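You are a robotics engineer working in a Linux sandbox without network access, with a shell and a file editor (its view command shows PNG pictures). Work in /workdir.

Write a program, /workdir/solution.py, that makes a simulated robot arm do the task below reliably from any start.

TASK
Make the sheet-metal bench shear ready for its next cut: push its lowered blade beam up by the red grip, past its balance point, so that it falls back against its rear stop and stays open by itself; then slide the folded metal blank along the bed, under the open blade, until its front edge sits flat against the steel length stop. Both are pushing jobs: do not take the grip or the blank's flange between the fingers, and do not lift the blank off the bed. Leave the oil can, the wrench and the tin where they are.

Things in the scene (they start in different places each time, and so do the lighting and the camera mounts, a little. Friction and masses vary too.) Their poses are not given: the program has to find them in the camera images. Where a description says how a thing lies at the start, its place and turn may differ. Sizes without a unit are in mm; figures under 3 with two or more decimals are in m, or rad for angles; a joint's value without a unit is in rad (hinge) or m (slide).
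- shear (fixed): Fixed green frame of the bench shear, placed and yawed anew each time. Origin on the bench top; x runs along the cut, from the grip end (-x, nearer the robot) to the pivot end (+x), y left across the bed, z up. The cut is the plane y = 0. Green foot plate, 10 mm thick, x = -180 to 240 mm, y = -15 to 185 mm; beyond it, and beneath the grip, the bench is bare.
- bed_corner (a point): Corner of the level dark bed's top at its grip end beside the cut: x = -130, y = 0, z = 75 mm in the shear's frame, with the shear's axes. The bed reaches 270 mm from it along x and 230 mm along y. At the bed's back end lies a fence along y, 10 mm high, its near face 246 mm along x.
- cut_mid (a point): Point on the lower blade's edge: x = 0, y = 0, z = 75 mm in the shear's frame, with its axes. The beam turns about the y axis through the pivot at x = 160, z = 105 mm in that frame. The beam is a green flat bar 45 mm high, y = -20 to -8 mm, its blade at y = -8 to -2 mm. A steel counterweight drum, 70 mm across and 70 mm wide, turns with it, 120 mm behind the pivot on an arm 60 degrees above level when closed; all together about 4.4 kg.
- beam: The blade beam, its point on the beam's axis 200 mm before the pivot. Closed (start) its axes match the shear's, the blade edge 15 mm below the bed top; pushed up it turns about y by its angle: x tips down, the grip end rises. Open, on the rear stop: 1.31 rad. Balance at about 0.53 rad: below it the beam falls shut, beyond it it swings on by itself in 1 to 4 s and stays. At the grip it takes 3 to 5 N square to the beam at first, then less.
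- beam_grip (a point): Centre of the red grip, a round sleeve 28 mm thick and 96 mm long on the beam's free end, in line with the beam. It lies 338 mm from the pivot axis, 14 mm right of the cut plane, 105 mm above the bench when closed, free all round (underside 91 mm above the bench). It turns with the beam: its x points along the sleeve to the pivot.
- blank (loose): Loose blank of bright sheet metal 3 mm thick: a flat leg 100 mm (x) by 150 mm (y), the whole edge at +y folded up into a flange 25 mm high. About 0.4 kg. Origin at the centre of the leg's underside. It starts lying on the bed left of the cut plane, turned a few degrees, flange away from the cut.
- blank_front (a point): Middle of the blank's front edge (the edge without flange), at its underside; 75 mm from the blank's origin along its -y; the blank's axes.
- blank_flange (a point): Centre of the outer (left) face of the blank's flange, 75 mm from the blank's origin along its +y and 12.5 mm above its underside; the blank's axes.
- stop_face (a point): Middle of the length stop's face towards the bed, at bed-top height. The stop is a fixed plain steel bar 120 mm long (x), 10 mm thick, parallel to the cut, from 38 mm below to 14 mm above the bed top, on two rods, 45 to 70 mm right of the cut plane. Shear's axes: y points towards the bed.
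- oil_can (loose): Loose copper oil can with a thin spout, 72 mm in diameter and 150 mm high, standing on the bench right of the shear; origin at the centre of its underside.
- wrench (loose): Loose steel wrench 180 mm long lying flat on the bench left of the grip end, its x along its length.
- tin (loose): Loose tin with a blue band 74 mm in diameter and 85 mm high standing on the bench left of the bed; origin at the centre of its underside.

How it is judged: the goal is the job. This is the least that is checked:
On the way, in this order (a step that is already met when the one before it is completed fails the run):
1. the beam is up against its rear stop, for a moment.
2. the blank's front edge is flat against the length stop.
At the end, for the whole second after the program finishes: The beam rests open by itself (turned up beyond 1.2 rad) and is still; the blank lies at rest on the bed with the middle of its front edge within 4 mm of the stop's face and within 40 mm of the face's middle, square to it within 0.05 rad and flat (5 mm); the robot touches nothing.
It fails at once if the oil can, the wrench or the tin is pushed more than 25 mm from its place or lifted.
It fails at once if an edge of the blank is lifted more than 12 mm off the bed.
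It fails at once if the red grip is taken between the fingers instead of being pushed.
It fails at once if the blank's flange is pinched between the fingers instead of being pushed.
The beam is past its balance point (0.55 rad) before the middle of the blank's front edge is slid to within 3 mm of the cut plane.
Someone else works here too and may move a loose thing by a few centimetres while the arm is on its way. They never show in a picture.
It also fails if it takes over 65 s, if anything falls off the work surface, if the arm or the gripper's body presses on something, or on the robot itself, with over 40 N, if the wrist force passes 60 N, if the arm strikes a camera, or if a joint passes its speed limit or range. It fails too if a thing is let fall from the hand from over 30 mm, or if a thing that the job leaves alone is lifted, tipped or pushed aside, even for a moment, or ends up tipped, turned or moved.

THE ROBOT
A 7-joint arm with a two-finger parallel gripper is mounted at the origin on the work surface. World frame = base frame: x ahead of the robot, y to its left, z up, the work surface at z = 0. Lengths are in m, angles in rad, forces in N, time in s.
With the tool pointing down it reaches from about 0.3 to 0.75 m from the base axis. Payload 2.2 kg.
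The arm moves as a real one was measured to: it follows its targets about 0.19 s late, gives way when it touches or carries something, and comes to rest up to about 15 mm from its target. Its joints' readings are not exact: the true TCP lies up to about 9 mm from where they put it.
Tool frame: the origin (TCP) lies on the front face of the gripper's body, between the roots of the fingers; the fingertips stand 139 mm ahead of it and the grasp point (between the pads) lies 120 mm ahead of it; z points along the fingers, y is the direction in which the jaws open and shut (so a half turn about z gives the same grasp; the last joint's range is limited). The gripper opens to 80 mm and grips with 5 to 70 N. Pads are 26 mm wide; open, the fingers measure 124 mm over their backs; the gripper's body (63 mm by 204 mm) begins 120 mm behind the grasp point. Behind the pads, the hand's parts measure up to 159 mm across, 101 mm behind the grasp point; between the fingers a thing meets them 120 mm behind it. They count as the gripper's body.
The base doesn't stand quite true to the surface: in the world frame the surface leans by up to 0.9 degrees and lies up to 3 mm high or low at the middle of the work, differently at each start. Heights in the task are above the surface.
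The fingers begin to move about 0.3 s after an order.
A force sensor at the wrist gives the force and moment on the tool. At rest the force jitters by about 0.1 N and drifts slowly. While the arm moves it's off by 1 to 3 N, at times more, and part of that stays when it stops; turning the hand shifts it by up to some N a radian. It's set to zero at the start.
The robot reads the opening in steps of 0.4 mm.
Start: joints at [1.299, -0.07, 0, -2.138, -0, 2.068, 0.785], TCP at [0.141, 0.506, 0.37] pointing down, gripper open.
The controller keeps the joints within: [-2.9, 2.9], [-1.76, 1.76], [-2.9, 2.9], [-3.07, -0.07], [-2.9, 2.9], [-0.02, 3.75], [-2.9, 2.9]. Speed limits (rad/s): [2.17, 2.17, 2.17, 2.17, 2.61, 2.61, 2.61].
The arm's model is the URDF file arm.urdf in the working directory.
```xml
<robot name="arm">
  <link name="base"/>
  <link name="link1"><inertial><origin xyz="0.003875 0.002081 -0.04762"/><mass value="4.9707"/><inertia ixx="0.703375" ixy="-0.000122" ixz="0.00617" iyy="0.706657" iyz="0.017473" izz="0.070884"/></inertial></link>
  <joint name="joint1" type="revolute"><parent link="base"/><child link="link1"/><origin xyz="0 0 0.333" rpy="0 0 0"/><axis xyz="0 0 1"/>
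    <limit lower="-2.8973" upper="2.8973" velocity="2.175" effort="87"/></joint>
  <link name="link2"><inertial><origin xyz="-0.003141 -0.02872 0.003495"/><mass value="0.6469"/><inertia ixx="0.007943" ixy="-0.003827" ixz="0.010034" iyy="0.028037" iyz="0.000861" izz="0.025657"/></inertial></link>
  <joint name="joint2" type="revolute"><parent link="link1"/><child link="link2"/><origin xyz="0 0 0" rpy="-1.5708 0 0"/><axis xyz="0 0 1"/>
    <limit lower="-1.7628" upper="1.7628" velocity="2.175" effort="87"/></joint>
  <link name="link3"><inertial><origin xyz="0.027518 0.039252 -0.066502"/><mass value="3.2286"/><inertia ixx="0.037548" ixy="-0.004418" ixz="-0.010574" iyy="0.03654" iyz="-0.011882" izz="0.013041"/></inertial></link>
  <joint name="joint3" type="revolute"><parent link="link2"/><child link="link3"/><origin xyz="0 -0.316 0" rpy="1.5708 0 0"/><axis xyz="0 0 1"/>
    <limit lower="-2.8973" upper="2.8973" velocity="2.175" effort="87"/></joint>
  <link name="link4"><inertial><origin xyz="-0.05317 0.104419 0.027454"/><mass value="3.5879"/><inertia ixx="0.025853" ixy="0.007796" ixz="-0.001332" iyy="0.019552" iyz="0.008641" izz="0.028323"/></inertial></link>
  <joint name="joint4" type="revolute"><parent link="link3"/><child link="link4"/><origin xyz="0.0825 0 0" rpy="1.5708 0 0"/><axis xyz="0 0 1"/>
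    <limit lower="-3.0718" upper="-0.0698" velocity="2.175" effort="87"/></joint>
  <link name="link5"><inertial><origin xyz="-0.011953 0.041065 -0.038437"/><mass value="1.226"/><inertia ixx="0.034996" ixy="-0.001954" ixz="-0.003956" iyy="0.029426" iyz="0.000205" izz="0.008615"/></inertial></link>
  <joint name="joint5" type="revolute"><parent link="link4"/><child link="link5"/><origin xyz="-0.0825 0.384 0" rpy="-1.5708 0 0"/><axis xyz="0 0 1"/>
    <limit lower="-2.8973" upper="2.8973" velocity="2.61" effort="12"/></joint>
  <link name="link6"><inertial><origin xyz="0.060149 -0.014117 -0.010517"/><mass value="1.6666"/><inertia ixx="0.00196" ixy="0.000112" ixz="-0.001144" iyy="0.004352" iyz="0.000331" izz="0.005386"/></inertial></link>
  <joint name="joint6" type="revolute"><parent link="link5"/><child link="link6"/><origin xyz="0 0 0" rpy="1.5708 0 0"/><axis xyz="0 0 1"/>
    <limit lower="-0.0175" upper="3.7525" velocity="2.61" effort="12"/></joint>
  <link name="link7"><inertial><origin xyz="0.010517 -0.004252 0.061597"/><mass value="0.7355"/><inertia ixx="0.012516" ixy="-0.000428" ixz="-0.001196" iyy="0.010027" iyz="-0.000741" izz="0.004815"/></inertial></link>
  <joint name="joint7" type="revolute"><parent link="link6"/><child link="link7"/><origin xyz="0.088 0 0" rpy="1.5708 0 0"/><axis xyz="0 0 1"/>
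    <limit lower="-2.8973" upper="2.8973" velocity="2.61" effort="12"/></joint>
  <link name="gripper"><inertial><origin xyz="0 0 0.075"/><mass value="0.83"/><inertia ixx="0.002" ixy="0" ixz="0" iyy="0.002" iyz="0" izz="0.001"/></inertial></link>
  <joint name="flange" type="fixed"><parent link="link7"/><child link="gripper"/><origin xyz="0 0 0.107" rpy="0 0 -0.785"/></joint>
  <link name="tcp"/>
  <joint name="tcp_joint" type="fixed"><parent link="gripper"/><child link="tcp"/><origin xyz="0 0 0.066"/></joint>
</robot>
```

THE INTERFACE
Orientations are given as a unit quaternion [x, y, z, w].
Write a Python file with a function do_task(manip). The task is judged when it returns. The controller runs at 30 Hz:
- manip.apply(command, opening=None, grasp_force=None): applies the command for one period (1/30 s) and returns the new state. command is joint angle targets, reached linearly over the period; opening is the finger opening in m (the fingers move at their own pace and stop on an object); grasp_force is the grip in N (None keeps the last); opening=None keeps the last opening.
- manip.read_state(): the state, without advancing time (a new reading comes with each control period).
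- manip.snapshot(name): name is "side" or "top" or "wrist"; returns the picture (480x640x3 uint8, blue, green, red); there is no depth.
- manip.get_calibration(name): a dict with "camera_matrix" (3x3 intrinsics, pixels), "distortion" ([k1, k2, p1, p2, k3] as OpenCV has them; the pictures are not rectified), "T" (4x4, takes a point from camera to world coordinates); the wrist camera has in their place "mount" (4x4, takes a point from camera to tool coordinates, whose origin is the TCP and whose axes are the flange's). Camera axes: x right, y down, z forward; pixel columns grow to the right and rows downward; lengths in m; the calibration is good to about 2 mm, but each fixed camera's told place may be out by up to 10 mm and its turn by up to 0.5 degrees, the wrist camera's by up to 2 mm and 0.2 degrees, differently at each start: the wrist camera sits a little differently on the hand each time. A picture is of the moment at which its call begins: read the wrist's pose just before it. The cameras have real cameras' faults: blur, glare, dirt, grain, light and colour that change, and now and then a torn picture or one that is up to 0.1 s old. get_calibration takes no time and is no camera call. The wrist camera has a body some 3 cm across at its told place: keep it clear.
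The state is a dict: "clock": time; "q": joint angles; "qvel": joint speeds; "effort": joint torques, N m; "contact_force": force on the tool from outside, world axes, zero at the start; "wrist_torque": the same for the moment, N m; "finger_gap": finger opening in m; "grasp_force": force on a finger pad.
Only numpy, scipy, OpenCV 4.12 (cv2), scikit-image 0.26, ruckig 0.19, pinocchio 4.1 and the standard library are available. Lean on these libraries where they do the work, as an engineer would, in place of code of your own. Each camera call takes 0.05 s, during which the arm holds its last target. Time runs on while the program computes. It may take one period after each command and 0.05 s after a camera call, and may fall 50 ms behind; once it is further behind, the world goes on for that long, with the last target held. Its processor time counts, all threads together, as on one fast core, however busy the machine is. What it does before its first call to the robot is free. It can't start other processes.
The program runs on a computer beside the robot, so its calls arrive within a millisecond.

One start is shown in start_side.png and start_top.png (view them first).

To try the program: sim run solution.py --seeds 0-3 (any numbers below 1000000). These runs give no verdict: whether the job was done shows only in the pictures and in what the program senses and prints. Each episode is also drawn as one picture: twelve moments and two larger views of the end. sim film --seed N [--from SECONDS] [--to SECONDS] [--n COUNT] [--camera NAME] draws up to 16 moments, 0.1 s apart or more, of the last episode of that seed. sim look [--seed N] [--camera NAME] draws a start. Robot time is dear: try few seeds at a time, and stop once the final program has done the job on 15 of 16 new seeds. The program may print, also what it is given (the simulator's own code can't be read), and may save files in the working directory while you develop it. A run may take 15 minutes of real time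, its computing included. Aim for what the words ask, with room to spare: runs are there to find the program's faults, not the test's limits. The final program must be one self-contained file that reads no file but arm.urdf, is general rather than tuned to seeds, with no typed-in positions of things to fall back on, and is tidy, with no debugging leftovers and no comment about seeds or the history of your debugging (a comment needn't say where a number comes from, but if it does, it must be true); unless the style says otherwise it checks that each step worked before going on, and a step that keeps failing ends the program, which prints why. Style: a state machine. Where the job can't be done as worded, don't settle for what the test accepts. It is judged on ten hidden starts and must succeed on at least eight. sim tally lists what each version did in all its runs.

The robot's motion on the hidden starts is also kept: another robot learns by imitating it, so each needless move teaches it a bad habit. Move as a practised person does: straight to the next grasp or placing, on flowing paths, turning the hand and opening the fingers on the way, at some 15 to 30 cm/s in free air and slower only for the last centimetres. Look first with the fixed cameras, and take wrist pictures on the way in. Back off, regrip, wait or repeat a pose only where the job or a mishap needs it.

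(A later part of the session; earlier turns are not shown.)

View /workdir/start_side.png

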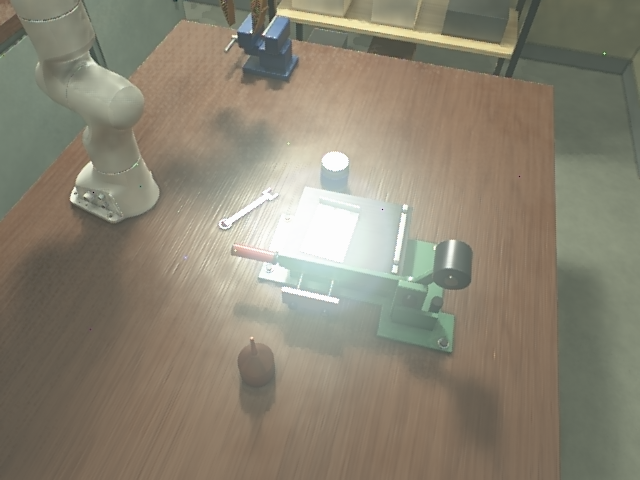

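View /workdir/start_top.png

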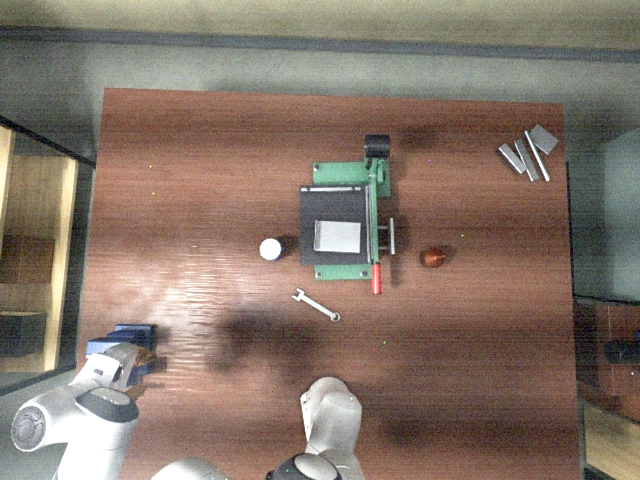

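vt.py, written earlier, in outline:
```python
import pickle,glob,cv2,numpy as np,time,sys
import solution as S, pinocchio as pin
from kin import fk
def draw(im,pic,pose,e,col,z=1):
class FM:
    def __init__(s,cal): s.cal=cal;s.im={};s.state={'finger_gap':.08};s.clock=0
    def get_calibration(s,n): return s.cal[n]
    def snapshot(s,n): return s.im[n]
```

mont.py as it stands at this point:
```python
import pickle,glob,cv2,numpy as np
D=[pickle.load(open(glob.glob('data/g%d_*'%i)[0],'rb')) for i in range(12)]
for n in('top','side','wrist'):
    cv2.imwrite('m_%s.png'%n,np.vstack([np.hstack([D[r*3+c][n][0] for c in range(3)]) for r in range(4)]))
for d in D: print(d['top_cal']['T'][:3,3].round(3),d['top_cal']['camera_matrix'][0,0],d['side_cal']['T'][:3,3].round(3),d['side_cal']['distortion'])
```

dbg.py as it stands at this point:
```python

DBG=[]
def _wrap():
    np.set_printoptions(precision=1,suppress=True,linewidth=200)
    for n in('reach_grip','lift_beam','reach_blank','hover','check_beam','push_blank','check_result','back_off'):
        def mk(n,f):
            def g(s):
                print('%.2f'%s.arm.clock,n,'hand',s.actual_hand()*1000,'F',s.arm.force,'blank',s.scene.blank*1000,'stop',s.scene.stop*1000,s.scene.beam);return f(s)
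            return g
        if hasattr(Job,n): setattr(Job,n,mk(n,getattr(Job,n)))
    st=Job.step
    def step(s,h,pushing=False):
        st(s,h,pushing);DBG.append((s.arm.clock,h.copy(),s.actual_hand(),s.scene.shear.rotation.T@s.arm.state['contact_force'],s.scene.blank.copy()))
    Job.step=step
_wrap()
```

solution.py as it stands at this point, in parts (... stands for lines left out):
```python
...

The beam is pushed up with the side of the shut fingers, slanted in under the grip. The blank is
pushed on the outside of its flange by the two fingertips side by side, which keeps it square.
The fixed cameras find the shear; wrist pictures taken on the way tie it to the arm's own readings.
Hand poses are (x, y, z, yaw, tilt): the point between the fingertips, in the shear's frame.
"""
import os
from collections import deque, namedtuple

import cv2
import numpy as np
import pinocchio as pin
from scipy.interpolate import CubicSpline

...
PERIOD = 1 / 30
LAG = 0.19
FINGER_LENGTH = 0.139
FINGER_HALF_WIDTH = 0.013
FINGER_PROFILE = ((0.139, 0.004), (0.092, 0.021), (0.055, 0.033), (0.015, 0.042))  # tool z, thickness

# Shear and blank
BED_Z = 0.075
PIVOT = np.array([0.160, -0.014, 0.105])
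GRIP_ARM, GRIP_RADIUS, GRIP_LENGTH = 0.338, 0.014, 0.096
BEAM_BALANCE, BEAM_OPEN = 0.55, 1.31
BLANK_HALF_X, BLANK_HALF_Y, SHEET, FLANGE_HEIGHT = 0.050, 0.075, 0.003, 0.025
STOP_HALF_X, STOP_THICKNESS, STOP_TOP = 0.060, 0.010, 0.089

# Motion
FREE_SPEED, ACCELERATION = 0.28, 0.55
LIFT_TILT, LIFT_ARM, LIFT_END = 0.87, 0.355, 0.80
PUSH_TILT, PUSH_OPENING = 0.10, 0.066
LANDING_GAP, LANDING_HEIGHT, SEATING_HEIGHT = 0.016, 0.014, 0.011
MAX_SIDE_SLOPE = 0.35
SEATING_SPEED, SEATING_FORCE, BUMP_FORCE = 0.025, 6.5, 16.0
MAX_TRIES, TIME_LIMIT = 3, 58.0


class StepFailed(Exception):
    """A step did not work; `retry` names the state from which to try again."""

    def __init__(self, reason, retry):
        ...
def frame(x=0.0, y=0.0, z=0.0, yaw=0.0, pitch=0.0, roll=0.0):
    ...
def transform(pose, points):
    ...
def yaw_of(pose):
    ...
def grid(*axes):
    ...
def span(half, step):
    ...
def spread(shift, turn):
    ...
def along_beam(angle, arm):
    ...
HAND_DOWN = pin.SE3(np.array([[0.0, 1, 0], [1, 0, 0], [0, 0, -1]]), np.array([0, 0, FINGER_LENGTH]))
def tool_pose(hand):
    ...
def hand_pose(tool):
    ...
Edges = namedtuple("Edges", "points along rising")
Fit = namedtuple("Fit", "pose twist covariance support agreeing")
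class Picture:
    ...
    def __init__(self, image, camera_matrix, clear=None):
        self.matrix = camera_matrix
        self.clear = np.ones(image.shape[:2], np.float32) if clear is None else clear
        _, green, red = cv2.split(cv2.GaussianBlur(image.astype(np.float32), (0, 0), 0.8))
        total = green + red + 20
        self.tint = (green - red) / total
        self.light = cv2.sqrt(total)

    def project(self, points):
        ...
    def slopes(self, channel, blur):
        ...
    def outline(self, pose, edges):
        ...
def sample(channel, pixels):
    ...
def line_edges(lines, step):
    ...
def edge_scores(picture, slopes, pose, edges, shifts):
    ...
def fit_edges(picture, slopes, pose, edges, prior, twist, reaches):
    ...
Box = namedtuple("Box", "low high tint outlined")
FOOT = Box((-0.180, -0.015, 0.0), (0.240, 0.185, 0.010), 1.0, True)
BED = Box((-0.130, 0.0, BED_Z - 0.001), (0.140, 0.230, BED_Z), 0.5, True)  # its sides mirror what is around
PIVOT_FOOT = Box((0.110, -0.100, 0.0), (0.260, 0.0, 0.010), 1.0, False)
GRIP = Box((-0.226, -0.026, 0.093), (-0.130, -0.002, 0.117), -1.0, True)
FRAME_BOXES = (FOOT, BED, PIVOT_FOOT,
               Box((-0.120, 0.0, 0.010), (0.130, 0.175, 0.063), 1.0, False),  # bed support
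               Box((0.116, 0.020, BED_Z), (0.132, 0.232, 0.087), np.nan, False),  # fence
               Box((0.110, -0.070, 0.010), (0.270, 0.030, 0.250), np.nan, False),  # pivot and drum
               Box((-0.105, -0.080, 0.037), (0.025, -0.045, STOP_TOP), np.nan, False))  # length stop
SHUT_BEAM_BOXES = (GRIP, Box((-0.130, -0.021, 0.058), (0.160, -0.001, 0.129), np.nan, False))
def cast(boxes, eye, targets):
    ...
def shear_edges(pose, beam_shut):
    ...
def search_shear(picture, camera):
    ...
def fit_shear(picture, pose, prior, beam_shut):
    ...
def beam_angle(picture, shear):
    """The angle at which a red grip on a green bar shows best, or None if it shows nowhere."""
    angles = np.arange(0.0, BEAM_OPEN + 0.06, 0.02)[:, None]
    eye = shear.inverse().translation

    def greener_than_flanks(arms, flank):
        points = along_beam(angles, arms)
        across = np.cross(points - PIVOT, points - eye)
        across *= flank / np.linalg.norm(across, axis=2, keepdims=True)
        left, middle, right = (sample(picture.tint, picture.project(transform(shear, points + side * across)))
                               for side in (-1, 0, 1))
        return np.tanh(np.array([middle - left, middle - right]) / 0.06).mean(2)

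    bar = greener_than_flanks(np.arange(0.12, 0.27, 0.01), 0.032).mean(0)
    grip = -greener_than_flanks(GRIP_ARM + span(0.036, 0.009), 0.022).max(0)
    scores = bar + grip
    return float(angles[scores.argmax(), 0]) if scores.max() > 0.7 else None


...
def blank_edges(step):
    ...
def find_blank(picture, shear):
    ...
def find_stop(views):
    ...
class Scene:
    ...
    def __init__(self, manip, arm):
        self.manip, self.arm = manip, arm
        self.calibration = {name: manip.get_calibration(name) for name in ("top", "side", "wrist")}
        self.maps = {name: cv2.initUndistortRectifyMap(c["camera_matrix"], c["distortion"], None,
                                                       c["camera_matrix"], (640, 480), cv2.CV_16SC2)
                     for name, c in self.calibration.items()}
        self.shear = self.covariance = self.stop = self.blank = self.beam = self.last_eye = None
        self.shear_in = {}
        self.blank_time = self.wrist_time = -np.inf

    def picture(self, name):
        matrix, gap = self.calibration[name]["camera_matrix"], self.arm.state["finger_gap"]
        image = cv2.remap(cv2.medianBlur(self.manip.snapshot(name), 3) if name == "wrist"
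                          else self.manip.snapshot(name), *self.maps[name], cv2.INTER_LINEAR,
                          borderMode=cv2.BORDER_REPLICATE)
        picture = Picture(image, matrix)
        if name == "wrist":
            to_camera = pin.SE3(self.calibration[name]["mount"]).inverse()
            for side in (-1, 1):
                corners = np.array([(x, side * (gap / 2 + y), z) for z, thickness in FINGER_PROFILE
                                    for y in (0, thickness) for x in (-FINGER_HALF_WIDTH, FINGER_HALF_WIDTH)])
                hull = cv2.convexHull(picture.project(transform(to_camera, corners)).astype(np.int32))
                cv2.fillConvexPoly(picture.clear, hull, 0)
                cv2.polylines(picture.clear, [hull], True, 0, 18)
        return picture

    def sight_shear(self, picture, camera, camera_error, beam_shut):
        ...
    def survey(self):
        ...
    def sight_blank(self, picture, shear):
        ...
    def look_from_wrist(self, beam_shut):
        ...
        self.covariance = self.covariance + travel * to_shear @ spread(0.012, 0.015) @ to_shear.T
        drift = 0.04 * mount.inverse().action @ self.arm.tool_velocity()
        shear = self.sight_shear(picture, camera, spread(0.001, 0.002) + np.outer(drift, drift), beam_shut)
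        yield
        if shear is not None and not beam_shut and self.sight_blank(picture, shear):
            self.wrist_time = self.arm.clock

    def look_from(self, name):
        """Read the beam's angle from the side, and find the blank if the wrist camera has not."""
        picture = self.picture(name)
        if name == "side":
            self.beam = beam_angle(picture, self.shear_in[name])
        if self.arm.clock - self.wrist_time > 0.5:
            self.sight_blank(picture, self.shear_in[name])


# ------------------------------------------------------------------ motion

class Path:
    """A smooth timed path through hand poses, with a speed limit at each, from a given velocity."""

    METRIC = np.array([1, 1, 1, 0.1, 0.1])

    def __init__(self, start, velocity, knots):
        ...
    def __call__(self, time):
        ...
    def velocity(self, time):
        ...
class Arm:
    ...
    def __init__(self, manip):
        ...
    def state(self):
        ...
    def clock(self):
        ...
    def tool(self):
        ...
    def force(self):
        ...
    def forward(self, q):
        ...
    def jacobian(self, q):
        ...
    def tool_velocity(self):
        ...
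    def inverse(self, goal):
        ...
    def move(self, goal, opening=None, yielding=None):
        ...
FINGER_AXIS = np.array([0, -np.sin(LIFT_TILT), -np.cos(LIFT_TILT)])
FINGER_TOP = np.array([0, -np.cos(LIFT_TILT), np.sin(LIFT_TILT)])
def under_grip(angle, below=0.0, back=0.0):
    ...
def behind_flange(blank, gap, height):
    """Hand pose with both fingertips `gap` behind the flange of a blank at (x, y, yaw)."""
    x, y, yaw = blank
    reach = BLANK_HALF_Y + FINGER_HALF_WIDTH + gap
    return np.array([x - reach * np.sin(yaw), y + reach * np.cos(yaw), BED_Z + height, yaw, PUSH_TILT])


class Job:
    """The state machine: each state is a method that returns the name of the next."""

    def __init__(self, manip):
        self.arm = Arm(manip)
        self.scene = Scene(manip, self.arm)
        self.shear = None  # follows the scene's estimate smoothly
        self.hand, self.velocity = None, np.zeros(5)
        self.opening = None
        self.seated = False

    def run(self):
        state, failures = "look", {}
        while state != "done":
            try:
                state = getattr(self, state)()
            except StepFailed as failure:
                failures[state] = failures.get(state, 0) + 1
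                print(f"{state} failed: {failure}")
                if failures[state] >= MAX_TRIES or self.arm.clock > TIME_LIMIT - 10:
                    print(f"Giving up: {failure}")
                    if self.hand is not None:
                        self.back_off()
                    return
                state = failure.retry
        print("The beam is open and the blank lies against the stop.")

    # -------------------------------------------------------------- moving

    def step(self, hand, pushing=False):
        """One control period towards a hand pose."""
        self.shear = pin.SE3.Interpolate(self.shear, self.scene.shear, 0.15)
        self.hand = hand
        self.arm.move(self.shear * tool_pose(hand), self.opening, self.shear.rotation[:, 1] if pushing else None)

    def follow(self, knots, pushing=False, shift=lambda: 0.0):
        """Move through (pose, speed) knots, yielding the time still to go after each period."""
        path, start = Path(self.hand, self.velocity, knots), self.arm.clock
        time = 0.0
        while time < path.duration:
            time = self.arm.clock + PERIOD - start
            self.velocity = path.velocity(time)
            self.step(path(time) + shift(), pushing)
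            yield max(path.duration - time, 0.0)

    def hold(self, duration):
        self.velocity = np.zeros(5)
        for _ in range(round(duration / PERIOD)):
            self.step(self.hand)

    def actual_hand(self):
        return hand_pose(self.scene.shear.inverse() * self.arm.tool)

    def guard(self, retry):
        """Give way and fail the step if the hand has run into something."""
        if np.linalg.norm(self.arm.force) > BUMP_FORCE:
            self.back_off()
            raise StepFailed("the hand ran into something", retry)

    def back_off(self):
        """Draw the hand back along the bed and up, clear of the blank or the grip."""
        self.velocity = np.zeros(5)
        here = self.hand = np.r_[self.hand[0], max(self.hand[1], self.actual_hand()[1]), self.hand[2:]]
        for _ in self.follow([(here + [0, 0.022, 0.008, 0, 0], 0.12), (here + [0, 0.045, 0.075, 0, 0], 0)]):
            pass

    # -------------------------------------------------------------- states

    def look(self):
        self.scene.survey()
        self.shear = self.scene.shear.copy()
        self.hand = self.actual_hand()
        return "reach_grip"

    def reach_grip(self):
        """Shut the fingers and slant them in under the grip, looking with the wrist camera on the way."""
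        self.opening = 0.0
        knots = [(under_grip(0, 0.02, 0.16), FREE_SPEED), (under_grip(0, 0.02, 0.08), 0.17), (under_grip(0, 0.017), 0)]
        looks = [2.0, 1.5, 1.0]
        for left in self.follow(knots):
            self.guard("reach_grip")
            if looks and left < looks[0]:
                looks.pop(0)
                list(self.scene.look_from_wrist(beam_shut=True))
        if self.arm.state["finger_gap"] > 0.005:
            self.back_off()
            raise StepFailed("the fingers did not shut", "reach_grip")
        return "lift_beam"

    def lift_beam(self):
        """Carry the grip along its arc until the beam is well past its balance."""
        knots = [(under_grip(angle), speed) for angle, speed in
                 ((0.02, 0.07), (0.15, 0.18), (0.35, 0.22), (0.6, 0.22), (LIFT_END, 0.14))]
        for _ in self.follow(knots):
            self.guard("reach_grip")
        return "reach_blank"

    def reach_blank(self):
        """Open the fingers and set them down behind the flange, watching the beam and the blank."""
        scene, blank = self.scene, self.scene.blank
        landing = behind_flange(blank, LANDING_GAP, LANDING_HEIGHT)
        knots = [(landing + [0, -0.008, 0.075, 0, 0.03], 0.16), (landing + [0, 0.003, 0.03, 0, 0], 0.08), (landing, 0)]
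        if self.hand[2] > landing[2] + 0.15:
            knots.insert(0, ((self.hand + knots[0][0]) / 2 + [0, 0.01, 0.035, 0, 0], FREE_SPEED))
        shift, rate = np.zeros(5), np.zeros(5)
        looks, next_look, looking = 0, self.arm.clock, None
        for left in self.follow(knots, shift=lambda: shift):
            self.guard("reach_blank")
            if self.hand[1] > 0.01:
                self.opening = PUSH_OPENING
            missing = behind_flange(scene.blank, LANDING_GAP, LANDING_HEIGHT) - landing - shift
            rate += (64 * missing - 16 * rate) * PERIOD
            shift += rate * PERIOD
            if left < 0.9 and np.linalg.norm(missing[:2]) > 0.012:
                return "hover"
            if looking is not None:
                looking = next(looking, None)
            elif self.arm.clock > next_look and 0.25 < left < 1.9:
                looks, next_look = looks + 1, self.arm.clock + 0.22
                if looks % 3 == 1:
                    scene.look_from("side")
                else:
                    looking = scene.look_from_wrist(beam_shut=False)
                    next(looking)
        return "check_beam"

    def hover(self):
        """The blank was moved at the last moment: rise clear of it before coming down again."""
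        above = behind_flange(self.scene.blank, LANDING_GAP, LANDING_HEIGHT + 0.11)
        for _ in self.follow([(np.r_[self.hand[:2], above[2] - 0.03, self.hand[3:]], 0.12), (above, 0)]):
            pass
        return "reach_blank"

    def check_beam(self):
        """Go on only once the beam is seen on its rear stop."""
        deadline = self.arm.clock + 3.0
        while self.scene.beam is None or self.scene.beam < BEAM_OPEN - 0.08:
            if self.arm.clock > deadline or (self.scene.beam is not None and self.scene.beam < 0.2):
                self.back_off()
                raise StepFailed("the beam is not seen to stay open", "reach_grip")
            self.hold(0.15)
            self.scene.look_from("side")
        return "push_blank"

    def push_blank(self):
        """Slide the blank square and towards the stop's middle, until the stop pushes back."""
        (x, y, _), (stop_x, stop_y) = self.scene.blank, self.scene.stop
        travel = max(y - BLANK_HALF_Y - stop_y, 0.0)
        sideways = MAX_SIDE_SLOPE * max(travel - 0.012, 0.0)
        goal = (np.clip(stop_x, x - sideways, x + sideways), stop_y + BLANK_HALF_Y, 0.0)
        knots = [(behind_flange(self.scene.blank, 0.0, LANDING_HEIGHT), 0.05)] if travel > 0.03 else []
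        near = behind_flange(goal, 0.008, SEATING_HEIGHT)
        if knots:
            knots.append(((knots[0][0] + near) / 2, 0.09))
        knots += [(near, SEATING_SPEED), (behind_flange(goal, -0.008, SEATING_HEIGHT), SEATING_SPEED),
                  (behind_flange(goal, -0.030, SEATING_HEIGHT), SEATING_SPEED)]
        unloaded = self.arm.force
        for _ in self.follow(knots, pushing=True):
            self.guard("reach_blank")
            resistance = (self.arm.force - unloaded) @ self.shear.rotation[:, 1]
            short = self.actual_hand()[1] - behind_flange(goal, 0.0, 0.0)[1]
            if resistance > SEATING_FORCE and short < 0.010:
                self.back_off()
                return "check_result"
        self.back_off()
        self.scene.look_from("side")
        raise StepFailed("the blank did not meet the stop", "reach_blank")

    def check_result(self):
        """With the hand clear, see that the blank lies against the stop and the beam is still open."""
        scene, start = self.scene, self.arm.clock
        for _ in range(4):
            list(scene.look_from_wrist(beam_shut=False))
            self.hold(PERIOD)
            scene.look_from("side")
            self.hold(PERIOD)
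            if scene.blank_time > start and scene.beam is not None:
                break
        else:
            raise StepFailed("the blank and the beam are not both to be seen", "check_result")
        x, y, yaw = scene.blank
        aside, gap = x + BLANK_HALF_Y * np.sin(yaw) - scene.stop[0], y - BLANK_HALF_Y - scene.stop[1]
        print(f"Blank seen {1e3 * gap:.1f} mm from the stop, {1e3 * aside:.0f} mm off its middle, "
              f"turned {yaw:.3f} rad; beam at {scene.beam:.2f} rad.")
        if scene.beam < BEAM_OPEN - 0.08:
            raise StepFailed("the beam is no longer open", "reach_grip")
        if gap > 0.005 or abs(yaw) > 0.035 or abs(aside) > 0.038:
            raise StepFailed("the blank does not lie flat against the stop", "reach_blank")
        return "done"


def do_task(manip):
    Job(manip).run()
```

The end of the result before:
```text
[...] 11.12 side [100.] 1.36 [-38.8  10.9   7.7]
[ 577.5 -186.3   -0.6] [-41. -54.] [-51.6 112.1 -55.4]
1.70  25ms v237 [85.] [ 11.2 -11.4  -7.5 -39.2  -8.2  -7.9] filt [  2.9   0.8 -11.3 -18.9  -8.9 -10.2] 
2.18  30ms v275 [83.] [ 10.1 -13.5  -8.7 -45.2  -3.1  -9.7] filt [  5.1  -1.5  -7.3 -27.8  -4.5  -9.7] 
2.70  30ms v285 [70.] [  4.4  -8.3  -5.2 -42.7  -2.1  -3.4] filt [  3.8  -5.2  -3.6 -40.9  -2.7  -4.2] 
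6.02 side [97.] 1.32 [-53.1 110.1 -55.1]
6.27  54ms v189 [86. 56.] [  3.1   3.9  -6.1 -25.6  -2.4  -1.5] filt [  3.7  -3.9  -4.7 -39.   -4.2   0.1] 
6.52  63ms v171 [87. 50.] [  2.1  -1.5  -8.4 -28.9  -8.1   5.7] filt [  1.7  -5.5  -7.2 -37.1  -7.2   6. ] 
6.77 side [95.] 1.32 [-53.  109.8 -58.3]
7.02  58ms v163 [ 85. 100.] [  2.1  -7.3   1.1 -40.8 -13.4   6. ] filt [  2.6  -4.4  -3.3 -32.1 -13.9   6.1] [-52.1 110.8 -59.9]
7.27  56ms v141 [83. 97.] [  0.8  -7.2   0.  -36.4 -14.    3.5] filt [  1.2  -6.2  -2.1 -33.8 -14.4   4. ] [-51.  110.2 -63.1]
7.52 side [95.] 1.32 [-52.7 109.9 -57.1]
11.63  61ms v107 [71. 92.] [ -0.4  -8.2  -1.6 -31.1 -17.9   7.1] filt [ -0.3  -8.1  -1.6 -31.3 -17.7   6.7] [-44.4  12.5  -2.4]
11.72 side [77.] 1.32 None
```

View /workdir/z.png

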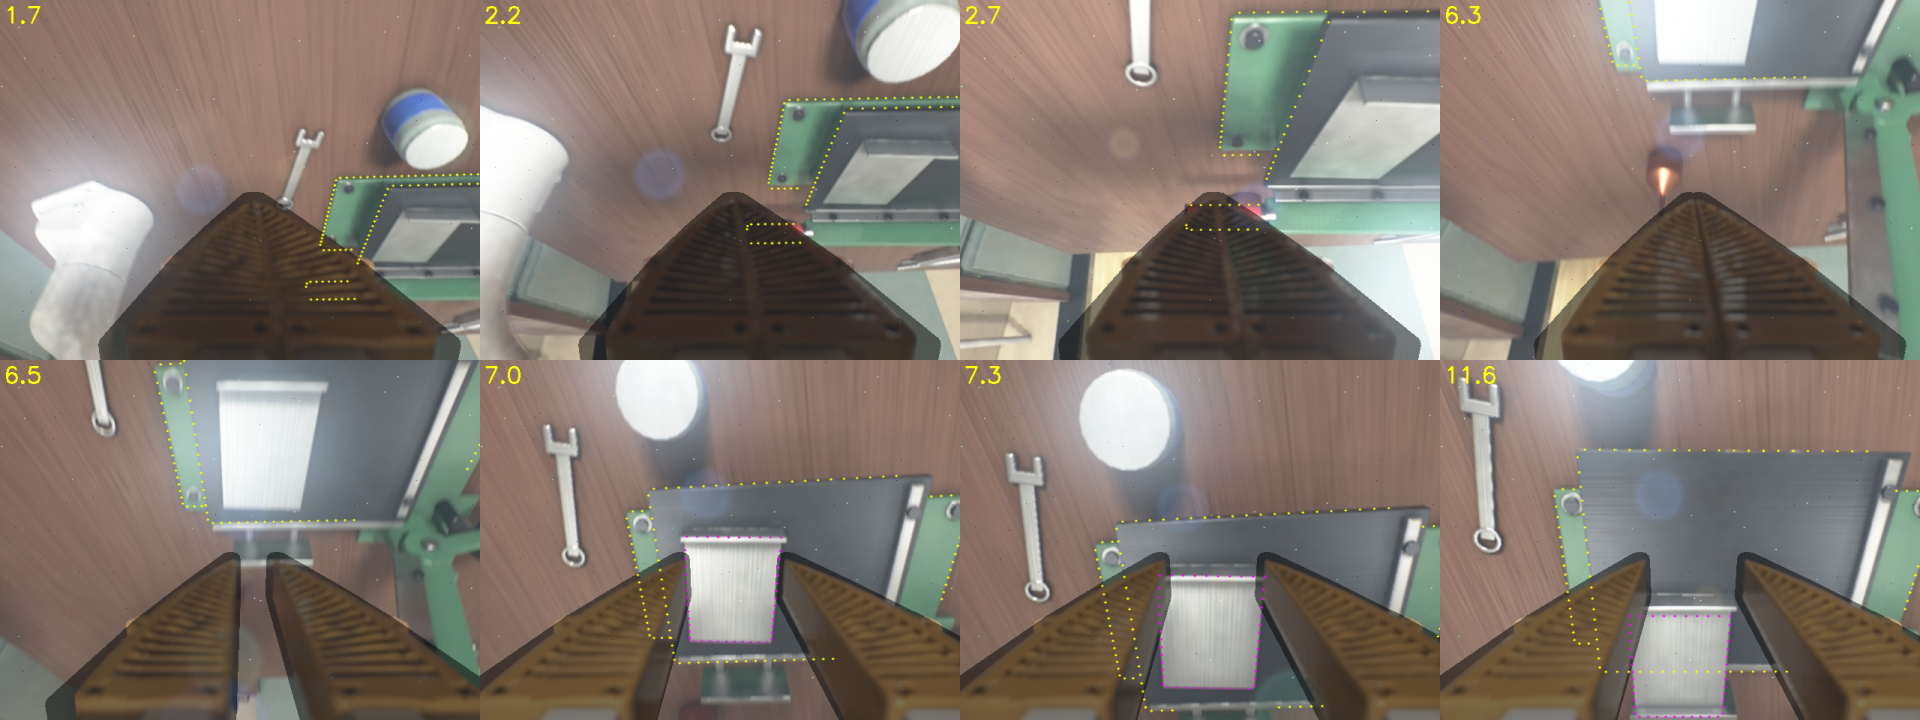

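```bash
cd /workdir; cat > rp.py <<'E'
import pickle,sys,numpy as np,pinocchio as pin,kin
L=pickle.load(open(sys.argv[1],'rb'));P={round(s['clock'],3):n[0] for n,s,_ in L['pics']}
print(' '.join('%d%s'%(np.linalg.norm((pin.computeFrameJacobian(kin.M,kin.Dd,s['q'],kin.F,pin.LOCAL)@s['qvel'])[:3])*100,P.get(round(s['clock'],3),'')) for c,s in L['steps']))
Q=np.array([s['q'] for c,s in L['steps']]);print(Q.min(0),Q.max(0))
E
python rp.py logs/11844.pkl;python rp.py logs/15678.pkl
cat > bt.py <<'E'
from vt import *
import inspect
src=inspect.getsource(S.beam_angle).replace("return float(","print('%.2f at %.2f'%(scores.max(),angles[scores.argmax(),0]),'other %.2f'%scores[abs(angles[:,0]-angles[scores.argmax(),0])>.2].max(),end=' | ')\n    return float(")
exec(src,S.__dict__)
for i in range(12):
    d=pickle.load(open(glob.glob('data/g%d_*'%i)[0],'rb'))
    m=FM({n:d[n+'_cal'] for n in('top','side','wrist')});m.im={n:d[n][0] for n in('top','side')}
    sc=S.Scene(m,m);sc.survey()
    for n in('side','top'):S.beam_angle(sc.picture(n),sc.shear_in[n])
    print()
for f in glob.glob('logs/*'):
    L=pickle.load(open(f,'rb'));m=FM(L['cal']);sc=S.Scene(m,m);m.im={n:im for n,s,im in L['pics'][:2]};sc.survey()
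    for n,s,im in L['pics'][2:]:
        if n!='wrist': m.im[n]=im;print(n[0],end=' ');S.beam_angle(sc.picture(n),sc.shear_in[n])
    print()
E
python bt.py
```

```text
0 0 0 0 0 0 1 2 3 4 6 8 10 12 15 16 18 20 22 23 24 25 25 25 25 25 24 24 23 23 23 23 22 22 22 22 22 22 22 22 22 23 22 23 23 23 23 23w 23 21 20 23 24 26 26 27 27 27 27 27 27w 27 24 23 25 26 27 28 28 28 28 28 28 28 28w 27 25 23 24 25 25 25 24 23 22 21 20 19 18 17 16 16 16 15 15 16 15 15 15 14 13 12 10 8 7 5 3 2 0 0 0 0 1 2 3 4 5 5 6 7 8 9 7 6 7 8 10 12 13 15 17 18 20 21 22 23 24 24 24 24 24 24 23 23 23 23 23 22 23 22 22 22 22 22 22 22 21 21 19 18 17 16 15 14 13 13 13 13 14 15 16 16 17s 18 16 15 17 18 18w 18 15 14 17 17 17w 16 13 13 16 17 16s 16 14 14 15 16 16w 16 15 14 14 14 14w 12 11 9 9 9 8s 7 6 6 6 6 7 7 7 7 7 6 5 5 4 2 2 2 2 3 3 4 4 5 5 5 5 4 4 4 4 4 4 5 5 6 6 6 7 7 7 8 8 8 8 8 8 8 7 7 6 6 6 5 5 4 4 4 3 3 3 3 3 3 2 2 2 2 2 2 2 2 2 2 2 2 2 2 2 2 2 2 1 0 0 0 0 0 0 0 0 0 0 0 1 1 0 0 0 0 1 3 4 6 7 9 10 11 11 12 13 13 13 14 14 14 14 14 13 13 12 12 10w 6s 2
[-0.07 -0.13 -0.17 -2.54 -1.08  1.55 -0.59] [ 1.3   0.26  0.02 -1.93  0.    2.41  0.79]
0 0 0 0 0 0 1 2 4 6 8 9 11 12 14 16 17 19 20 21 21 21w 21 18 18 20 21 22 22 22 23 22 22 23 23 22w 21 19 18 21 23 24 26 27 27 28 28 29 29w 29 27 25 27 28 28 28 27 26 25 23 22 20 19 18 17 16 15 15 15 14 14 14 14 13 13 11 10 9 7 5 4 2 1 0 0 0 0 1 1 2 3 4 4 5 6 7 8 6 6 7 8 9 11 12 14 16 17 19 21 22 23 24 24 24 25 25 25 24 24 24 23 23 23 22 22 22 22 22 22 22 21 21 20 19 18 17 16 15 14 13 12 12 13 14 15 16s 17 16 15 18 19 19w 18 14 14 17 17 17w 15 12 12 14 14 14s 14 12 12 14 15 15w 16 15 14 15 15 15w 14 12 11 10 10 10s 8 7 6 6 6 7 7 7 7 7 7 6 5 4 3 2 2 2 3 3 3 3 4 4 4 4 4 5 5 5 4 4 4 4 5 5 6 6 7 7 8 8 8 8 9 8 8 8 7 7 6 6 5 5 4 4 3 3 3 3 3 3 2 2 2 2 2 2 2 2 2 2 2 2 2 2 2 2 2 2 2 2 2 2 2 2 2 0 0 0 0 0 0 0 0 0 0 0 0 0 0 0 1 1 0 0 0 0 1 2 3 5 7 9 10 11 12 13 14 14 14 14 14 14 14 13 13 13 12 11 10w 6s 2
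[ 0.46 -0.07 -0.11 -2.38 -0.87  1.55 -0.48] [ 1.3   0.38  0.03 -1.72  0.    2.31  0.79]
1.42 at 0.00 other 0.21 | 1.95 at 0.00 other 1.84 | 
1.25 at 0.02 other 0.44 | 1.99 at 0.10 other 0.80 | 
1.37 at 0.02 other 0.09 | 1.98 at 0.14 other 1.38 | 
1.68 at 0.00 other 0.21 | 1.96 at 0.12 other 1.57 | 
1.46 at 0.02 other 0.50 | 1.96 at 0.00 other 1.81 | 
0.56 at 0.00 other 0.33 | 1.98 at 0.18 other 1.33 | 
1.27 at 0.00 other 0.27 | 1.83 at 0.00 other 1.60 | 
1.28 at 0.02 other 0.34 | 1.97 at 0.08 other 1.08 | 
1.28 at 0.00 other 0.40 | 1.97 at 0.12 other 1.61 | 
1.35 at 0.00 other 0.12 | 1.87 at 0.12 other 0.50 | 
1.35 at 0.04 other 0.22 | 1.96 at 0.04 other 1.51 | 
0.53 at 1.00 other 0.44 | 1.71 at 0.12 other 1.20 | 
s 1.88 at 1.32 other 0.04 | s 1.86 at 1.32 other 0.22 | s 1.84 at 1.32 other 0.23 | s 1.85 at 1.32 other 0.18 | 
t 0.80 at 1.24 other 0.22 | s 1.98 at 1.32 other 0.27 | t 0.63 at 1.00 other -0.29 | s 1.98 at 1.32 other 0.26 | t 0.65 at 0.96 other -0.27 | s 1.98 at 1.32 other 0.28 | t 0.64 at 0.98 other -0.28 | s 1.98 at 1.32 other 0.33 | t 0.56 at 0.98 other -0.23 | s 1.98 at 1.32 other 0.26 | t 0.58 at 0.98 other -0.33 | s 1.98 at 1.32 other 0.33 | 
s 1.76 at 1.26 other 0.24 | s 1.74 at 1.32 other 0.26 | s 1.76 at 1.36 other 0.21 | s 1.78 at 1.36 other 0.30 | 
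s 1.92 at 1.34 other 0.42 | s 1.89 at 1.34 other 0.28 | s 1.96 at 1.34 other 0.25 | s 1.97 at 1.34 other 0.51 |
```

```bash
cd /workdir; python - <<'E'
s=open('solution.py').read()
def rep(a,b):
    global s
    assert s.count(a)==1,a
    s=s.replace(a,b)
rep("self.light = cv2.sqrt(total)","self.light = cv2.log(total + 30)")
a=s.index('    def look_from(self');b=s.index('# ------------------------------------------------------------------ motion')
s=s[:a]+'''    def look_from(self, name):
        """Read the beam's angle, and find the blank if the wrist camera has not just done so."""
        picture = self.picture(name)
        angle = beam_angle(picture, self.shear_in[name])
        if angle is not None and (name == "side" or angle < BEAM_SHUT):  # from above, a raised beam is end-on
            self.beam = angle
        if self.arm.clock - self.wrist_time > 0.45:
            self.sight_blank(picture, self.shear_in[name])


'''+s[b:]
rep("BEAM_BALANCE, BEAM_OPEN = 0.55, 1.31","BEAM_SHUT, BEAM_NEARLY_OPEN, BEAM_OPEN, BEAM_SWING_TIME = 0.25, 1.23, 1.31, 4.0")
rep("""        self.blank_time = self.wrist_time""","""        self.blank_time = self.wrist_time""")
rep('''        image = cv2.remap(cv2.medianBlur(self.manip.snapshot(name), 3) if name == "wrist"
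                          else self.manip.snapshot(name), *self.maps[name], cv2.INTER_LINEAR,
                          borderMode=cv2.BORDER_REPLICATE)
        picture = Picture(image, matrix)
''','''        image = self.manip.snapshot(name)
        if name == "wrist":
            image = cv2.medianBlur(image, 3)
        picture = Picture(cv2.remap(image, *self.maps[name], cv2.INTER_LINEAR, borderMode=cv2.BORDER_REPLICATE), matrix)
''')
a=s.index('class Job:')
s=s[:a]+'''class Job:
    """The state machine: each state is a method that returns the name of the next."""

    def __init__(self, manip):
        self.arm = Arm(manip)
        self.scene = Scene(manip, self.arm)
        self.shear = self.shear_lead = None  # the scene's estimate, smoothed in two stages
        self.hand, self.velocity = None, np.zeros(5)
        self.opening, self.pressing = None, False
        self.lift_time = None

    def run(self):
        state, failures = "look", Counter()
        while state != "done":
            if self.arm.clock > TIME_LIMIT:
                print(f"Giving up: no time left for {state}.")
                return
            try:
                state = getattr(self, state)()
            except StepFailed as failure:
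                failures[state] += 1
                if failures[state] >= MAX_TRIES:
                    print(f"Giving up after {MAX_TRIES} tries at {state}: {failure}.")
                    return
                print(f"{state} failed: {failure}; going back to {failure.retry}.")
                state = failure.retry
        print("The beam is open and the blank lies against the stop.")

    # -------------------------------------------------------------- moving

    def step(self, hand):
        """One control period towards a hand pose."""
        self.shear_lead = pin.SE3.Interpolate(self.shear_lead, self.scene.shear, 0.2)
        self.shear = pin.SE3.Interpolate(self.shear, self.shear_lead, 0.2)
        self.hand = hand
        self.arm.move(self.shear * tool_pose(hand), self.opening, self.shear.rotation[:, 1] if self.pressing else None)

    def follow(self, knots, shift=0.0):
        """Move through (pose, speed) knots, yielding the time still to go after each period.

        The array `shift` is added to the path and may be changed on the way.
        """
        path, start = Path(self.hand, self.velocity, knots), self.arm.clock
        time = 0.0
        while time < path.duration:
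            time = self.arm.clock + PERIOD - start
            self.velocity = path.velocity(time)
            self.step(path(time) + shift)
            yield max(path.duration - time, 0.0)

    def hold(self, duration):
        self.velocity = np.zeros(5)
        for _ in range(round(duration / PERIOD)):
            self.step(self.hand)

    def actual_hand(self):
        return hand_pose(self.scene.shear.inverse() * self.arm.tool)

    def back_off(self):
        """Draw the hand back along the bed and then up, clear of the blank or the grip."""
        self.velocity = np.zeros(5)
        here = np.r_[self.hand[0], max(self.hand[1], self.actual_hand()[1]), self.hand[2:]]
        for _ in self.follow([(here + [0, 0.016, 0.006, 0, 0], 0.15), (here + [0, 0.045, 0.075, 0, 0], 0)]):
            self.pressing = self.pressing and self.hand[1] < here[1] + 0.016
        self.pressing = False

    def fail(self, reason, retry):
        self.back_off()
        raise StepFailed(reason, retry)

    def guard(self, retry, limit=BUMP_FORCE):
        if np.linalg.norm(self.arm.force) > limit:
            self.fail("the hand ran into something", retry)

    # -------------------------------------------------------------- states

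    def look(self):
        self.scene.survey()
        self.shear = self.shear_lead = self.scene.shear
        self.hand = self.actual_hand()
        return "reach_grip"

    def reach_grip(self):
        """Shut the fingers and slant them in under the grip, looking with the wrist camera on the way."""
        self.opening = 0.0
        knots = [(under_grip(0, 0.02, 0.15), FREE_SPEED), (under_grip(0, 0.02, 0.08), 0.18), (under_grip(0, 0.017), 0)]
        looks = [1.9, 1.4, 0.9]
        for left in self.follow(knots):
            self.guard("reach_grip")
            if looks and left < looks[0]:
                looks.pop(0)
                list(self.scene.look_from_wrist(beam_shut=True))
        if self.arm.state["finger_gap"] > 0.005:
            self.fail("the fingers did not shut", "reach_grip")
        return "lift_beam"

    def lift_beam(self):
        """Carry the grip along its arc until the beam is well past its balance."""
        knots = [(under_grip(angle), speed) for angle, speed in
                 ((0.02, 0.08), (0.15, 0.18), (0.35, 0.22), (0.6, 0.22), (LIFT_END, 0.14))]
        for _ in self.follow(knots):
            self.guard("reach_grip")
        self.lift_time, self.scene.beam = self.arm.clock, None
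        self.scene.look_from("side")
        if self.scene.beam is not None and self.scene.beam < BEAM_SHUT:
            self.fail("the beam did not come up", "reach_grip")
        return "reach_blank"

    def reach_blank(self):
        """Open the fingers and set them down behind the flange, following the blank if it is moved."""
        scene = self.scene
        landing = behind_flange(scene.blank, LANDING_GAP, LANDING_HEIGHT)
        knots = [(landing + [0, -0.008, 0.075, 0, 0.03], 0.16), (landing + [0, 0.003, 0.03, 0, 0], 0.08), (landing, 0)]
        if self.hand[2] > landing[2] + 0.15:
            knots.insert(0, ((self.hand + knots[0][0]) / 2 + [0, 0.01, 0.035, 0, 0], FREE_SPEED))
        shift, rate = np.zeros(5), np.zeros(5)
        watching = self.watch()
        for left in self.follow(knots, shift):
            self.guard("reach_blank", BUMP_FORCE if left > 0.8 else LANDING_FORCE)
            if self.hand[1] > 0.0:
                self.opening = PUSH_OPENING
            if left < 1.55:
                next(watching)
            missing = behind_flange(scene.blank, LANDING_GAP, LANDING_HEIGHT) - landing - shift
            if left < 0.5 and np.linalg.norm(missing[:2]) > 0.012:
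                self.fail("the blank was moved at the last moment", "reach_blank")
            rate += (64 * missing - 16 * rate) * PERIOD
            shift += rate * PERIOD
        return "check_beam"

    def watch(self):
        """Look at the blank and the beam by turns; advanced once a period, so that the arm keeps moving."""
        scene = self.scene
        for name in cycle(("side", "top")):
            yield from scene.look_from_wrist(beam_shut=False)
            yield from range(3)
            if self.arm.clock - scene.wrist_time > 0.45 or (name == "side" and not self.beam_open()):
                scene.look_from(name)
            yield from range(3)

    def beam_open(self):
        return self.scene.beam is not None and self.scene.beam > BEAM_NEARLY_OPEN

    def check_beam(self):
        """Go on once the beam is seen on its rear stop or, if glare hides it, has not fallen shut in its time."""
        for name in cycle(("side", "top")):
            swung = self.arm.clock > self.lift_time + BEAM_SWING_TIME + 0.5
            if self.beam_open() or (swung and self.scene.beam is None):
                return "push_blank"
            if swung or (self.scene.beam is not None and self.scene.beam < BEAM_SHUT):
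                self.fail("the beam did not stay open", "reach_grip")
            self.scene.beam = None if name == "side" else self.scene.beam
            self.scene.look_from(name)
            self.hold(2 * PERIOD)

    def push_blank(self):
        """Slide the blank square and towards the stop's middle, until the stop pushes back."""
        (x, y, _), (stop_x, stop_y) = self.scene.blank, self.scene.stop
        travel = y - BLANK_HALF_Y - stop_y
        sideways = MAX_SIDE_SLOPE * max(travel - 0.008, 0.0)
        goal = (np.clip(stop_x, x - sideways, x + sideways), stop_y + BLANK_HALF_Y, 0.0)
        touch = behind_flange(self.scene.blank, 0.0, LANDING_HEIGHT)
        near, seated, beyond = (behind_flange(goal, gap, SEATING_HEIGHT) for gap in (0.006, -0.008, -0.030))
        knots = [(touch, 0.06), (0.7 * touch + 0.3 * near, 0.1), (0.3 * touch + 0.7 * near, 0.1)] if travel > 0.03 else []
        knots += [(pose, SEATING_SPEED) for pose in (near, seated, beyond)]
        unloaded = self.arm.force
        for _ in self.follow(knots):
            self.guard("reach_blank")
            self.pressing = self.actual_hand()[1] < near[1] + 0.004
            if self.pressing and (self.arm.force - unloaded) @ self.shear.rotation[:, 1] > SEATING_FORCE:
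                self.back_off()
                return "check_result"
        self.fail("the blank did not meet the stop", "reach_blank")

    def check_result(self):
        """With the hand clear, see that the blank lies against the stop and the beam is still open."""
        scene, start = self.scene, self.arm.clock
        scene.look_from("side")
        self.hold(3 * PERIOD)
        list(scene.look_from_wrist(beam_shut=False))
        self.hold(PERIOD)
        scene.look_from("top")
        if scene.beam is not None and not self.beam_open():
            raise StepFailed("the beam is no longer open", "reach_grip")
        if scene.blank_time < start:
            raise StepFailed("the blank met the stop but no camera shows it there", "check_result")
        x, y, yaw = scene.blank
        aside, gap = x + BLANK_HALF_Y * np.sin(yaw) - scene.stop[0], y - BLANK_HALF_Y - scene.stop[1]
        print(f"Blank seen {1e3 * gap:.1f} mm from the stop, {1e3 * aside:.0f} mm off its middle, turned {yaw:.3f} rad.")
        if gap > 0.007 or abs(yaw) > 0.035 or abs(aside) > 0.038:
            raise StepFailed("the blank does not lie flat against the stop", "reach_blank")
        return "done"


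def do_task(manip):
    Job(manip).run()
'''
rep("from collections import deque, namedtuple","from collections import Counter, deque, namedtuple\nfrom itertools import cycle")
rep("SEATING_SPEED, SEATING_FORCE, BUMP_FORCE = 0.025, 6.5, 16.0","SEATING_SPEED, SEATING_FORCE, LANDING_FORCE, BUMP_FORCE = 0.03, 6.0, 9.0, 16.0")
rep("MAX_TRIES, TIME_LIMIT = 3, 58.0","MAX_TRIES, TIME_LIMIT = 3, 56.0")
open('solution.py','w').write(s)
d=open('dbg.py').read().replace("def step(s,h,pushing=False)","def step(s,h)").replace("st(s,h,pushing)","st(s,h)").replace(",'hover'","")
open('dbg.py','w').write(d)
E
cat > touch.py <<'E'

_pb=Job.push_blank
def pb(s):
    s.saved=s.scene.shear.copy();return _pb(s)
Job.push_blank=pb
def do_task(m):
    j=Job(m);j.run();j.scene.shear=j.saved
    h=np.array([-.04,.2,.075,0,PUSH_TILT])
    for _ in j.follow([(h+[0,0,.03,0,0],.1),(h+[0,0,.012,0,0],0)]):pass
    j.hold(.6);f0=j.arm.force
    for _ in j.follow([(h-[0,0,.02,0,0],.01)]):
        if (j.arm.force-f0)[2]>3:break
    print('TOUCH height (expect ~1.3): %.1f'%((j.actual_hand()[2]-.075)*1000));j.back_off()
E
python vt.py | cut -c1-3,95-250; cat solution.py dbg.py touch.py logger.py > dev.py; sim run dev.py --seeds 4-9 | grep -v -e lift_beam -e check_beam -e drawn
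```

```text
0 0top [-37. -50.] [-39. -50.] [-33. -51.] blank [-42.4 117.5 -73.7] [-42.1 117.1 -55.8] 0.0
1 0] stop [-40. -60.] [-39. -59.] [-41. -60.] blank [-36.7 100.6   5. ] [-38.  100.9  -1.6] 0.02
2 0] stop [-41. -54.] [-39. -53.] [-41. -55.] blank [-51.5 112.6 -55.1] [-53.4 109.4 -53.7] 0.02
3 0top [-37. -62.] [-39. -60.] [-37. -64.] blank [-42.3  98.2   4.3] [-41.9  96.9   7.8] 0.0
4 0top [-37. -62.] [-39. -62.] [-37. -63.] blank [-33.2 109.6  -9. ] [-32.4 108.9   1.4] 0.02
5 0top [-39. -60.] [-39. -60.] [ 11. -61.] blank [-58.3 120.  -46.6] None None
6 0top [-40. -51.] [-40. -50.] [-40. -51.] blank [-35.2 106.  -37.3] [-36.  110.6 -32.4] 0.0
7 0] stop [-40. -55.] [-39. -55.] [-40. -55.] blank [-38.5 100.4  60.5] [-40.2 100.8  51.9] 0.02
8 0 [-39. -61.] [-40. -62.] [-39. -61.] blank [-56.  108.  -43.7] [-56.8 109.2 -30.8] 0.0
9 0] stop [-39. -48.] [-40. -47.] [-38. -49.] blank [-57.5 108.1 -74.2] None 0.0
10 7] stop [-40. -68.] [-39. -67.] [-40. -68.] blank [-46.1 118.2 -28.9] [-47.5 118.4 -29.9] 0.04
11 stop [-40. -47.] [-39. -47.] [-41. -47.] blank [-31.4 110.9  -1.2] [-31.8 111.8   7.2] None
seed 4: ran (16.85 s)
  peaks (forces smoothed over 0.04 s; joint_speed as a share of its limit): {'wrist_N': 8.06, 'joint_speed': 0.38}
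  printed:
    0.10 reach_grip hand [-639.5  459.1  230.  -102.6    1.9] F [0. 0. 0.] blank [-33.1 109.6  -8.5] stop [-37. -62.] None
    5.47 reach_blank hand [-106.3  -38.9  309.1   -4.9  877.8] F [-0.9  0.2  0.5] blank [-33.8 107.6  19.1] stop [-37. -62.] 0.9
    7.70 push_blank hand [-32.8 218.4  98.3  -6.7  84.4] F [0.6 0.5 0.3] blank [-32.6 108.4   5.5] stop [-37. -62.] 1.34
    10.13 back_off hand [-39.3 100.3  86.9   1.   85.4] F [0.  6.9 0.8] blank [-32.6 108.4   5.5] stop [-37. -62.] 1.34
    11.20 check_result hand [-33.7 145.6 150.9   6.8  99.2] F [0.4 0.4 0.9] blank [-32.6 108.4   5.5] stop [-37. -62.] 1.34
    Blank seen 1.9 mm from the stop, -6 mm off its middle, turned -0.009 rad.
    The beam is open and the blank lies against the stop.
    TOUCH height (expect ~1.3): 4.5
    14.62 back_off hand [-39.4 200.4  79.5   0.2  99.2] F [-0.3  0.3  3.4] blank [-42.2  14.9  -9. ] stop [-37. -62.] 1.34
    logs/13089.pkl
seed 5: ran (17.23 s, 0.07 s of it while the program computed)
  peaks (forces smoothed over 0.04 s; joint_speed as a share of its limit): {'wrist_N': 7.19, 'joint_speed': 0.28}
  printed:
    0.17 reach_grip hand [-519.8  513.4  227.7 -194.2    5.6] F [0. 0. 0.] blank [-58.5 119.9 -45.2] stop [-39. -60.] None
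    5.33 reach_blank hand [-107.8  -37.1  309.7   -2.5  878.5] F [ 0.2  0.4 -0.1] blank [-58.5 119.9 -45.2] stop [-39. -60.] 0.84
    7.62 push_blank hand [-55.6 227.4  95.5 -45.   90.1] F [ 0.3 -0.4  0. ] blank [-59.4 119.6 -38.8] stop [-39. -60.] 1.34
    10.18 back_off hand [-39.4  97.2  86.4   4.5  94.5] F [0.1 5.9 0.4] blank [-59.4 119.6 -38.8] stop [-39. -60.] 1.34
    11.22 check_result hand [-37.3 142.1 154.3   5.2  95.3] F [ 0.7  0.4 -0.1] blank [-59.4 119.6 -38.8] stop [-39. -60.] 1.34
    Blank seen 0.6 mm from the stop, -6 mm off its middle, turned -0.005 rad.
    The beam is open and the blank lies against the stop.
    TOUCH height (expect ~1.3): 1.7
    15.00 back_off hand [-40.7 199.6  76.7  -0.   99.4] F [-0.7 -0.1  2.7] blank [-44.7  15.6  -5.1] stop [-39. -60.] 1.34
    logs/12586.pkl
seed 6: ran (17.1 s)
  peaks (forces smoothed over 0.04 s; joint_speed as a share of its limit): {'wrist_N': 7.73, 'joint_speed': 0.29}
  printed:
    0.10 reach_grip hand [-566.8  668.9  228.1 -244.6    2.1] F [0. 0. 0.] blank [-38.3 100.4  54.2] stop [-40. -55.] None
    5.80 reach_blank hand [-109.5  -33.6  310.5   -1.2  882.3] F [-1.3 -0.5  0.9] blank [-40.6  99.8  56.5] stop [-40. -55.] 0.86
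    8.02 push_blank hand [-47.  209.1  96.8  67.8  83.2] F [-0.4  0.1  0.2] blank [-40.8 100.9  50.6] stop [-40. -55.] 1.34
    10.18 back_off hand [-41.5 105.9  85.9   0.4  89.3] F [-2.3  6.2  1.7] blank [-40.8 100.9  50.6] stop [-40. -55.] 1.34
    11.22 check_result hand [-31.8 151.1 148.4   7.9  97.4] F [1.3 0.2 0.5] blank [-40.8 100.9  50.6] stop [-40. -55.] 1.34
    Blank seen 1.9 mm from the stop, -2 mm off its middle, turned -0.009 rad.
    The beam is open and the blank lies against the stop.
    TOUCH height (expect ~1.3): -0.0
    14.87 back_off hand [-41.4 199.9  75.    0.5  99.5] F [-1.3 -0.   3. ] blank [-41.1  21.9  -8.6] stop [-40. -55.] 1.34
    logs/50914.pkl
seed 7: ran (16.3 s)
  peaks (forces smoothed over 0.04 s; joint_speed as a share of its limit): {'wrist_N': 6.92, 'joint_speed': 0.37}
  printed:
    0.10 reach_grip hand [-583.7  445.5  231.4 -179.4    4. ] F [0. 0. 0.] blank [-35.1 106.  -47.9] stop [-40. -51.] None
    5.27 reach_blank hand [-105.7  -38.4  308.8   -3.7  876.7] F [ 0.5 -1.3 -0.2] blank [-35.1 106.  -47.9] stop [-40. -51.] 0.88
    7.52 push_blank hand [-31.9 214.7  96.4 -41.2  86.7] F [-0.4 -0.  -0.2] blank [-35.6 107.6 -37.5] stop [-40. -51.] 1.32
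    9.62 back_off hand [-42.7 112.9  87.2   0.5  86.2] F [-0.7  6.1  0.9] blank [-35.6 107.6 -37.5] stop [-40. -51.] 1.32
    10.65 check_result hand [-37.1 159.  149.    7.1  95.2] F [-0.6  0.7  1.8] blank [-35.6 107.6 -37.5] stop [-40. -51.] 1.32
    Blank seen 3.3 mm from the stop, -5 mm off its middle, turned -0.010 rad.
    The beam is open and the blank lies against the stop.
    TOUCH height (expect ~1.3): 3.2
    14.07 back_off hand [-39.4 200.2  78.2  -0.2  99.9] F [-0.8 -0.   2.8] blank [-44.7  27.3 -10.1] stop [-40. -51.] 1.32
    logs/87367.pkl
seed 8: ran (17.33 s)
  peaks (forces smoothed over 0.04 s; joint_speed as a share of its limit): {'wrist_N': 7.69, 'joint_speed': 0.29}
  printed:
    0.10 reach_grip hand [-471.4  571.8  229.1 -422.3   -0.6] F [0. 0. 0.] blank [-56.1 108.2 -44.7] stop [-39. -61.] None
    5.33 reach_blank hand [-109.   -35.3  310.4   -2.   880.3] F [0.7 1.4 0.7] blank [-56.9 107.9 -34.8] stop [-39. -61.] 0.86
    7.55 push_blank hand [-53.7 217.7  97.8 -26.3  84.1] F [0.4 0.3 0.5] blank [-57.8 109.1 -42.3] stop [-39. -61.] 1.34
    10.02 back_off hand [-39.2  99.4  86.2   2.1  87.5] F [-0.8  6.3  0.4] blank [-57.8 109.1 -42.3] stop [-39. -61.] 1.34
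    11.08 check_result hand [-38.2 144.1 155.8   5.8  98.6] F [ 0.8  0.4 -0.1] blank [-57.8 109.1 -42.3] stop [-39. -61.] 1.34
    Blank seen 1.4 mm from the stop, -4 mm off its middle, turned -0.009 rad.
    The beam is open and the blank lies against the stop.
    TOUCH height (expect ~1.3): -0.6
    15.10 back_off hand [-41.5 199.6  74.4  -0.  100. ] F [ 0.  -0.1  2.9] blank [-42.1  15.4  -9.4] stop [-39. -61.] 1.34
    logs/40646.pkl
seed 9: ran (16.87 s)
  peaks (forces smoothed over 0.04 s; joint_speed as a share of its limit): {'wrist_N': 8.06, 'joint_speed': 0.31}
  printed:
    0.10 reach_grip hand [-372.7  767.3  231.7 -425.2   -1. ] F [0. 0. 0.] blank [-57.7 108.6 -76.3] stop [-39. -48.] None
    5.83 reach_blank hand [-108.8  -32.7  312.     1.   890. ] F [ 0.3 -1.3  0.3] blank [-57.7 108.6 -76.3] stop [-39. -48.] 0.8200000000000001
    8.08 push_blank hand [-50.9 211.4  96.7 -74.5  95.5] F [ 0.4  0.5 -0.2] blank [-58.4 105.1 -74.2] stop [-39. -48.] 1.34
    10.18 back_off hand [-36.5 111.9  85.4   2.8  92.7] F [-2.1  6.6  1.1] blank [-58.4 105.1 -74.2] stop [-39. -48.] 1.34
    11.22 check_result hand [-35.6 155.  154.4   5.3 100.4] F [ 0.1  0.3 -0.1] blank [-58.4 105.1 -74.2] stop [-39. -48.] 1.34
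    Blank seen -8.9 mm from the stop, -1 mm off its middle, turned -0.005 rad.
    The beam is open and the blank lies against the stop.
    TOUCH height (expect ~1.3): 4.4
    14.63 back_off hand [-40.8 199.8  79.4   1.6 100.7] F [-1.   0.4  3.1] blank [-40.1  18.1  -4.9] stop [-39. -48.] 1.34
    logs/27803.pkl
6 run
```

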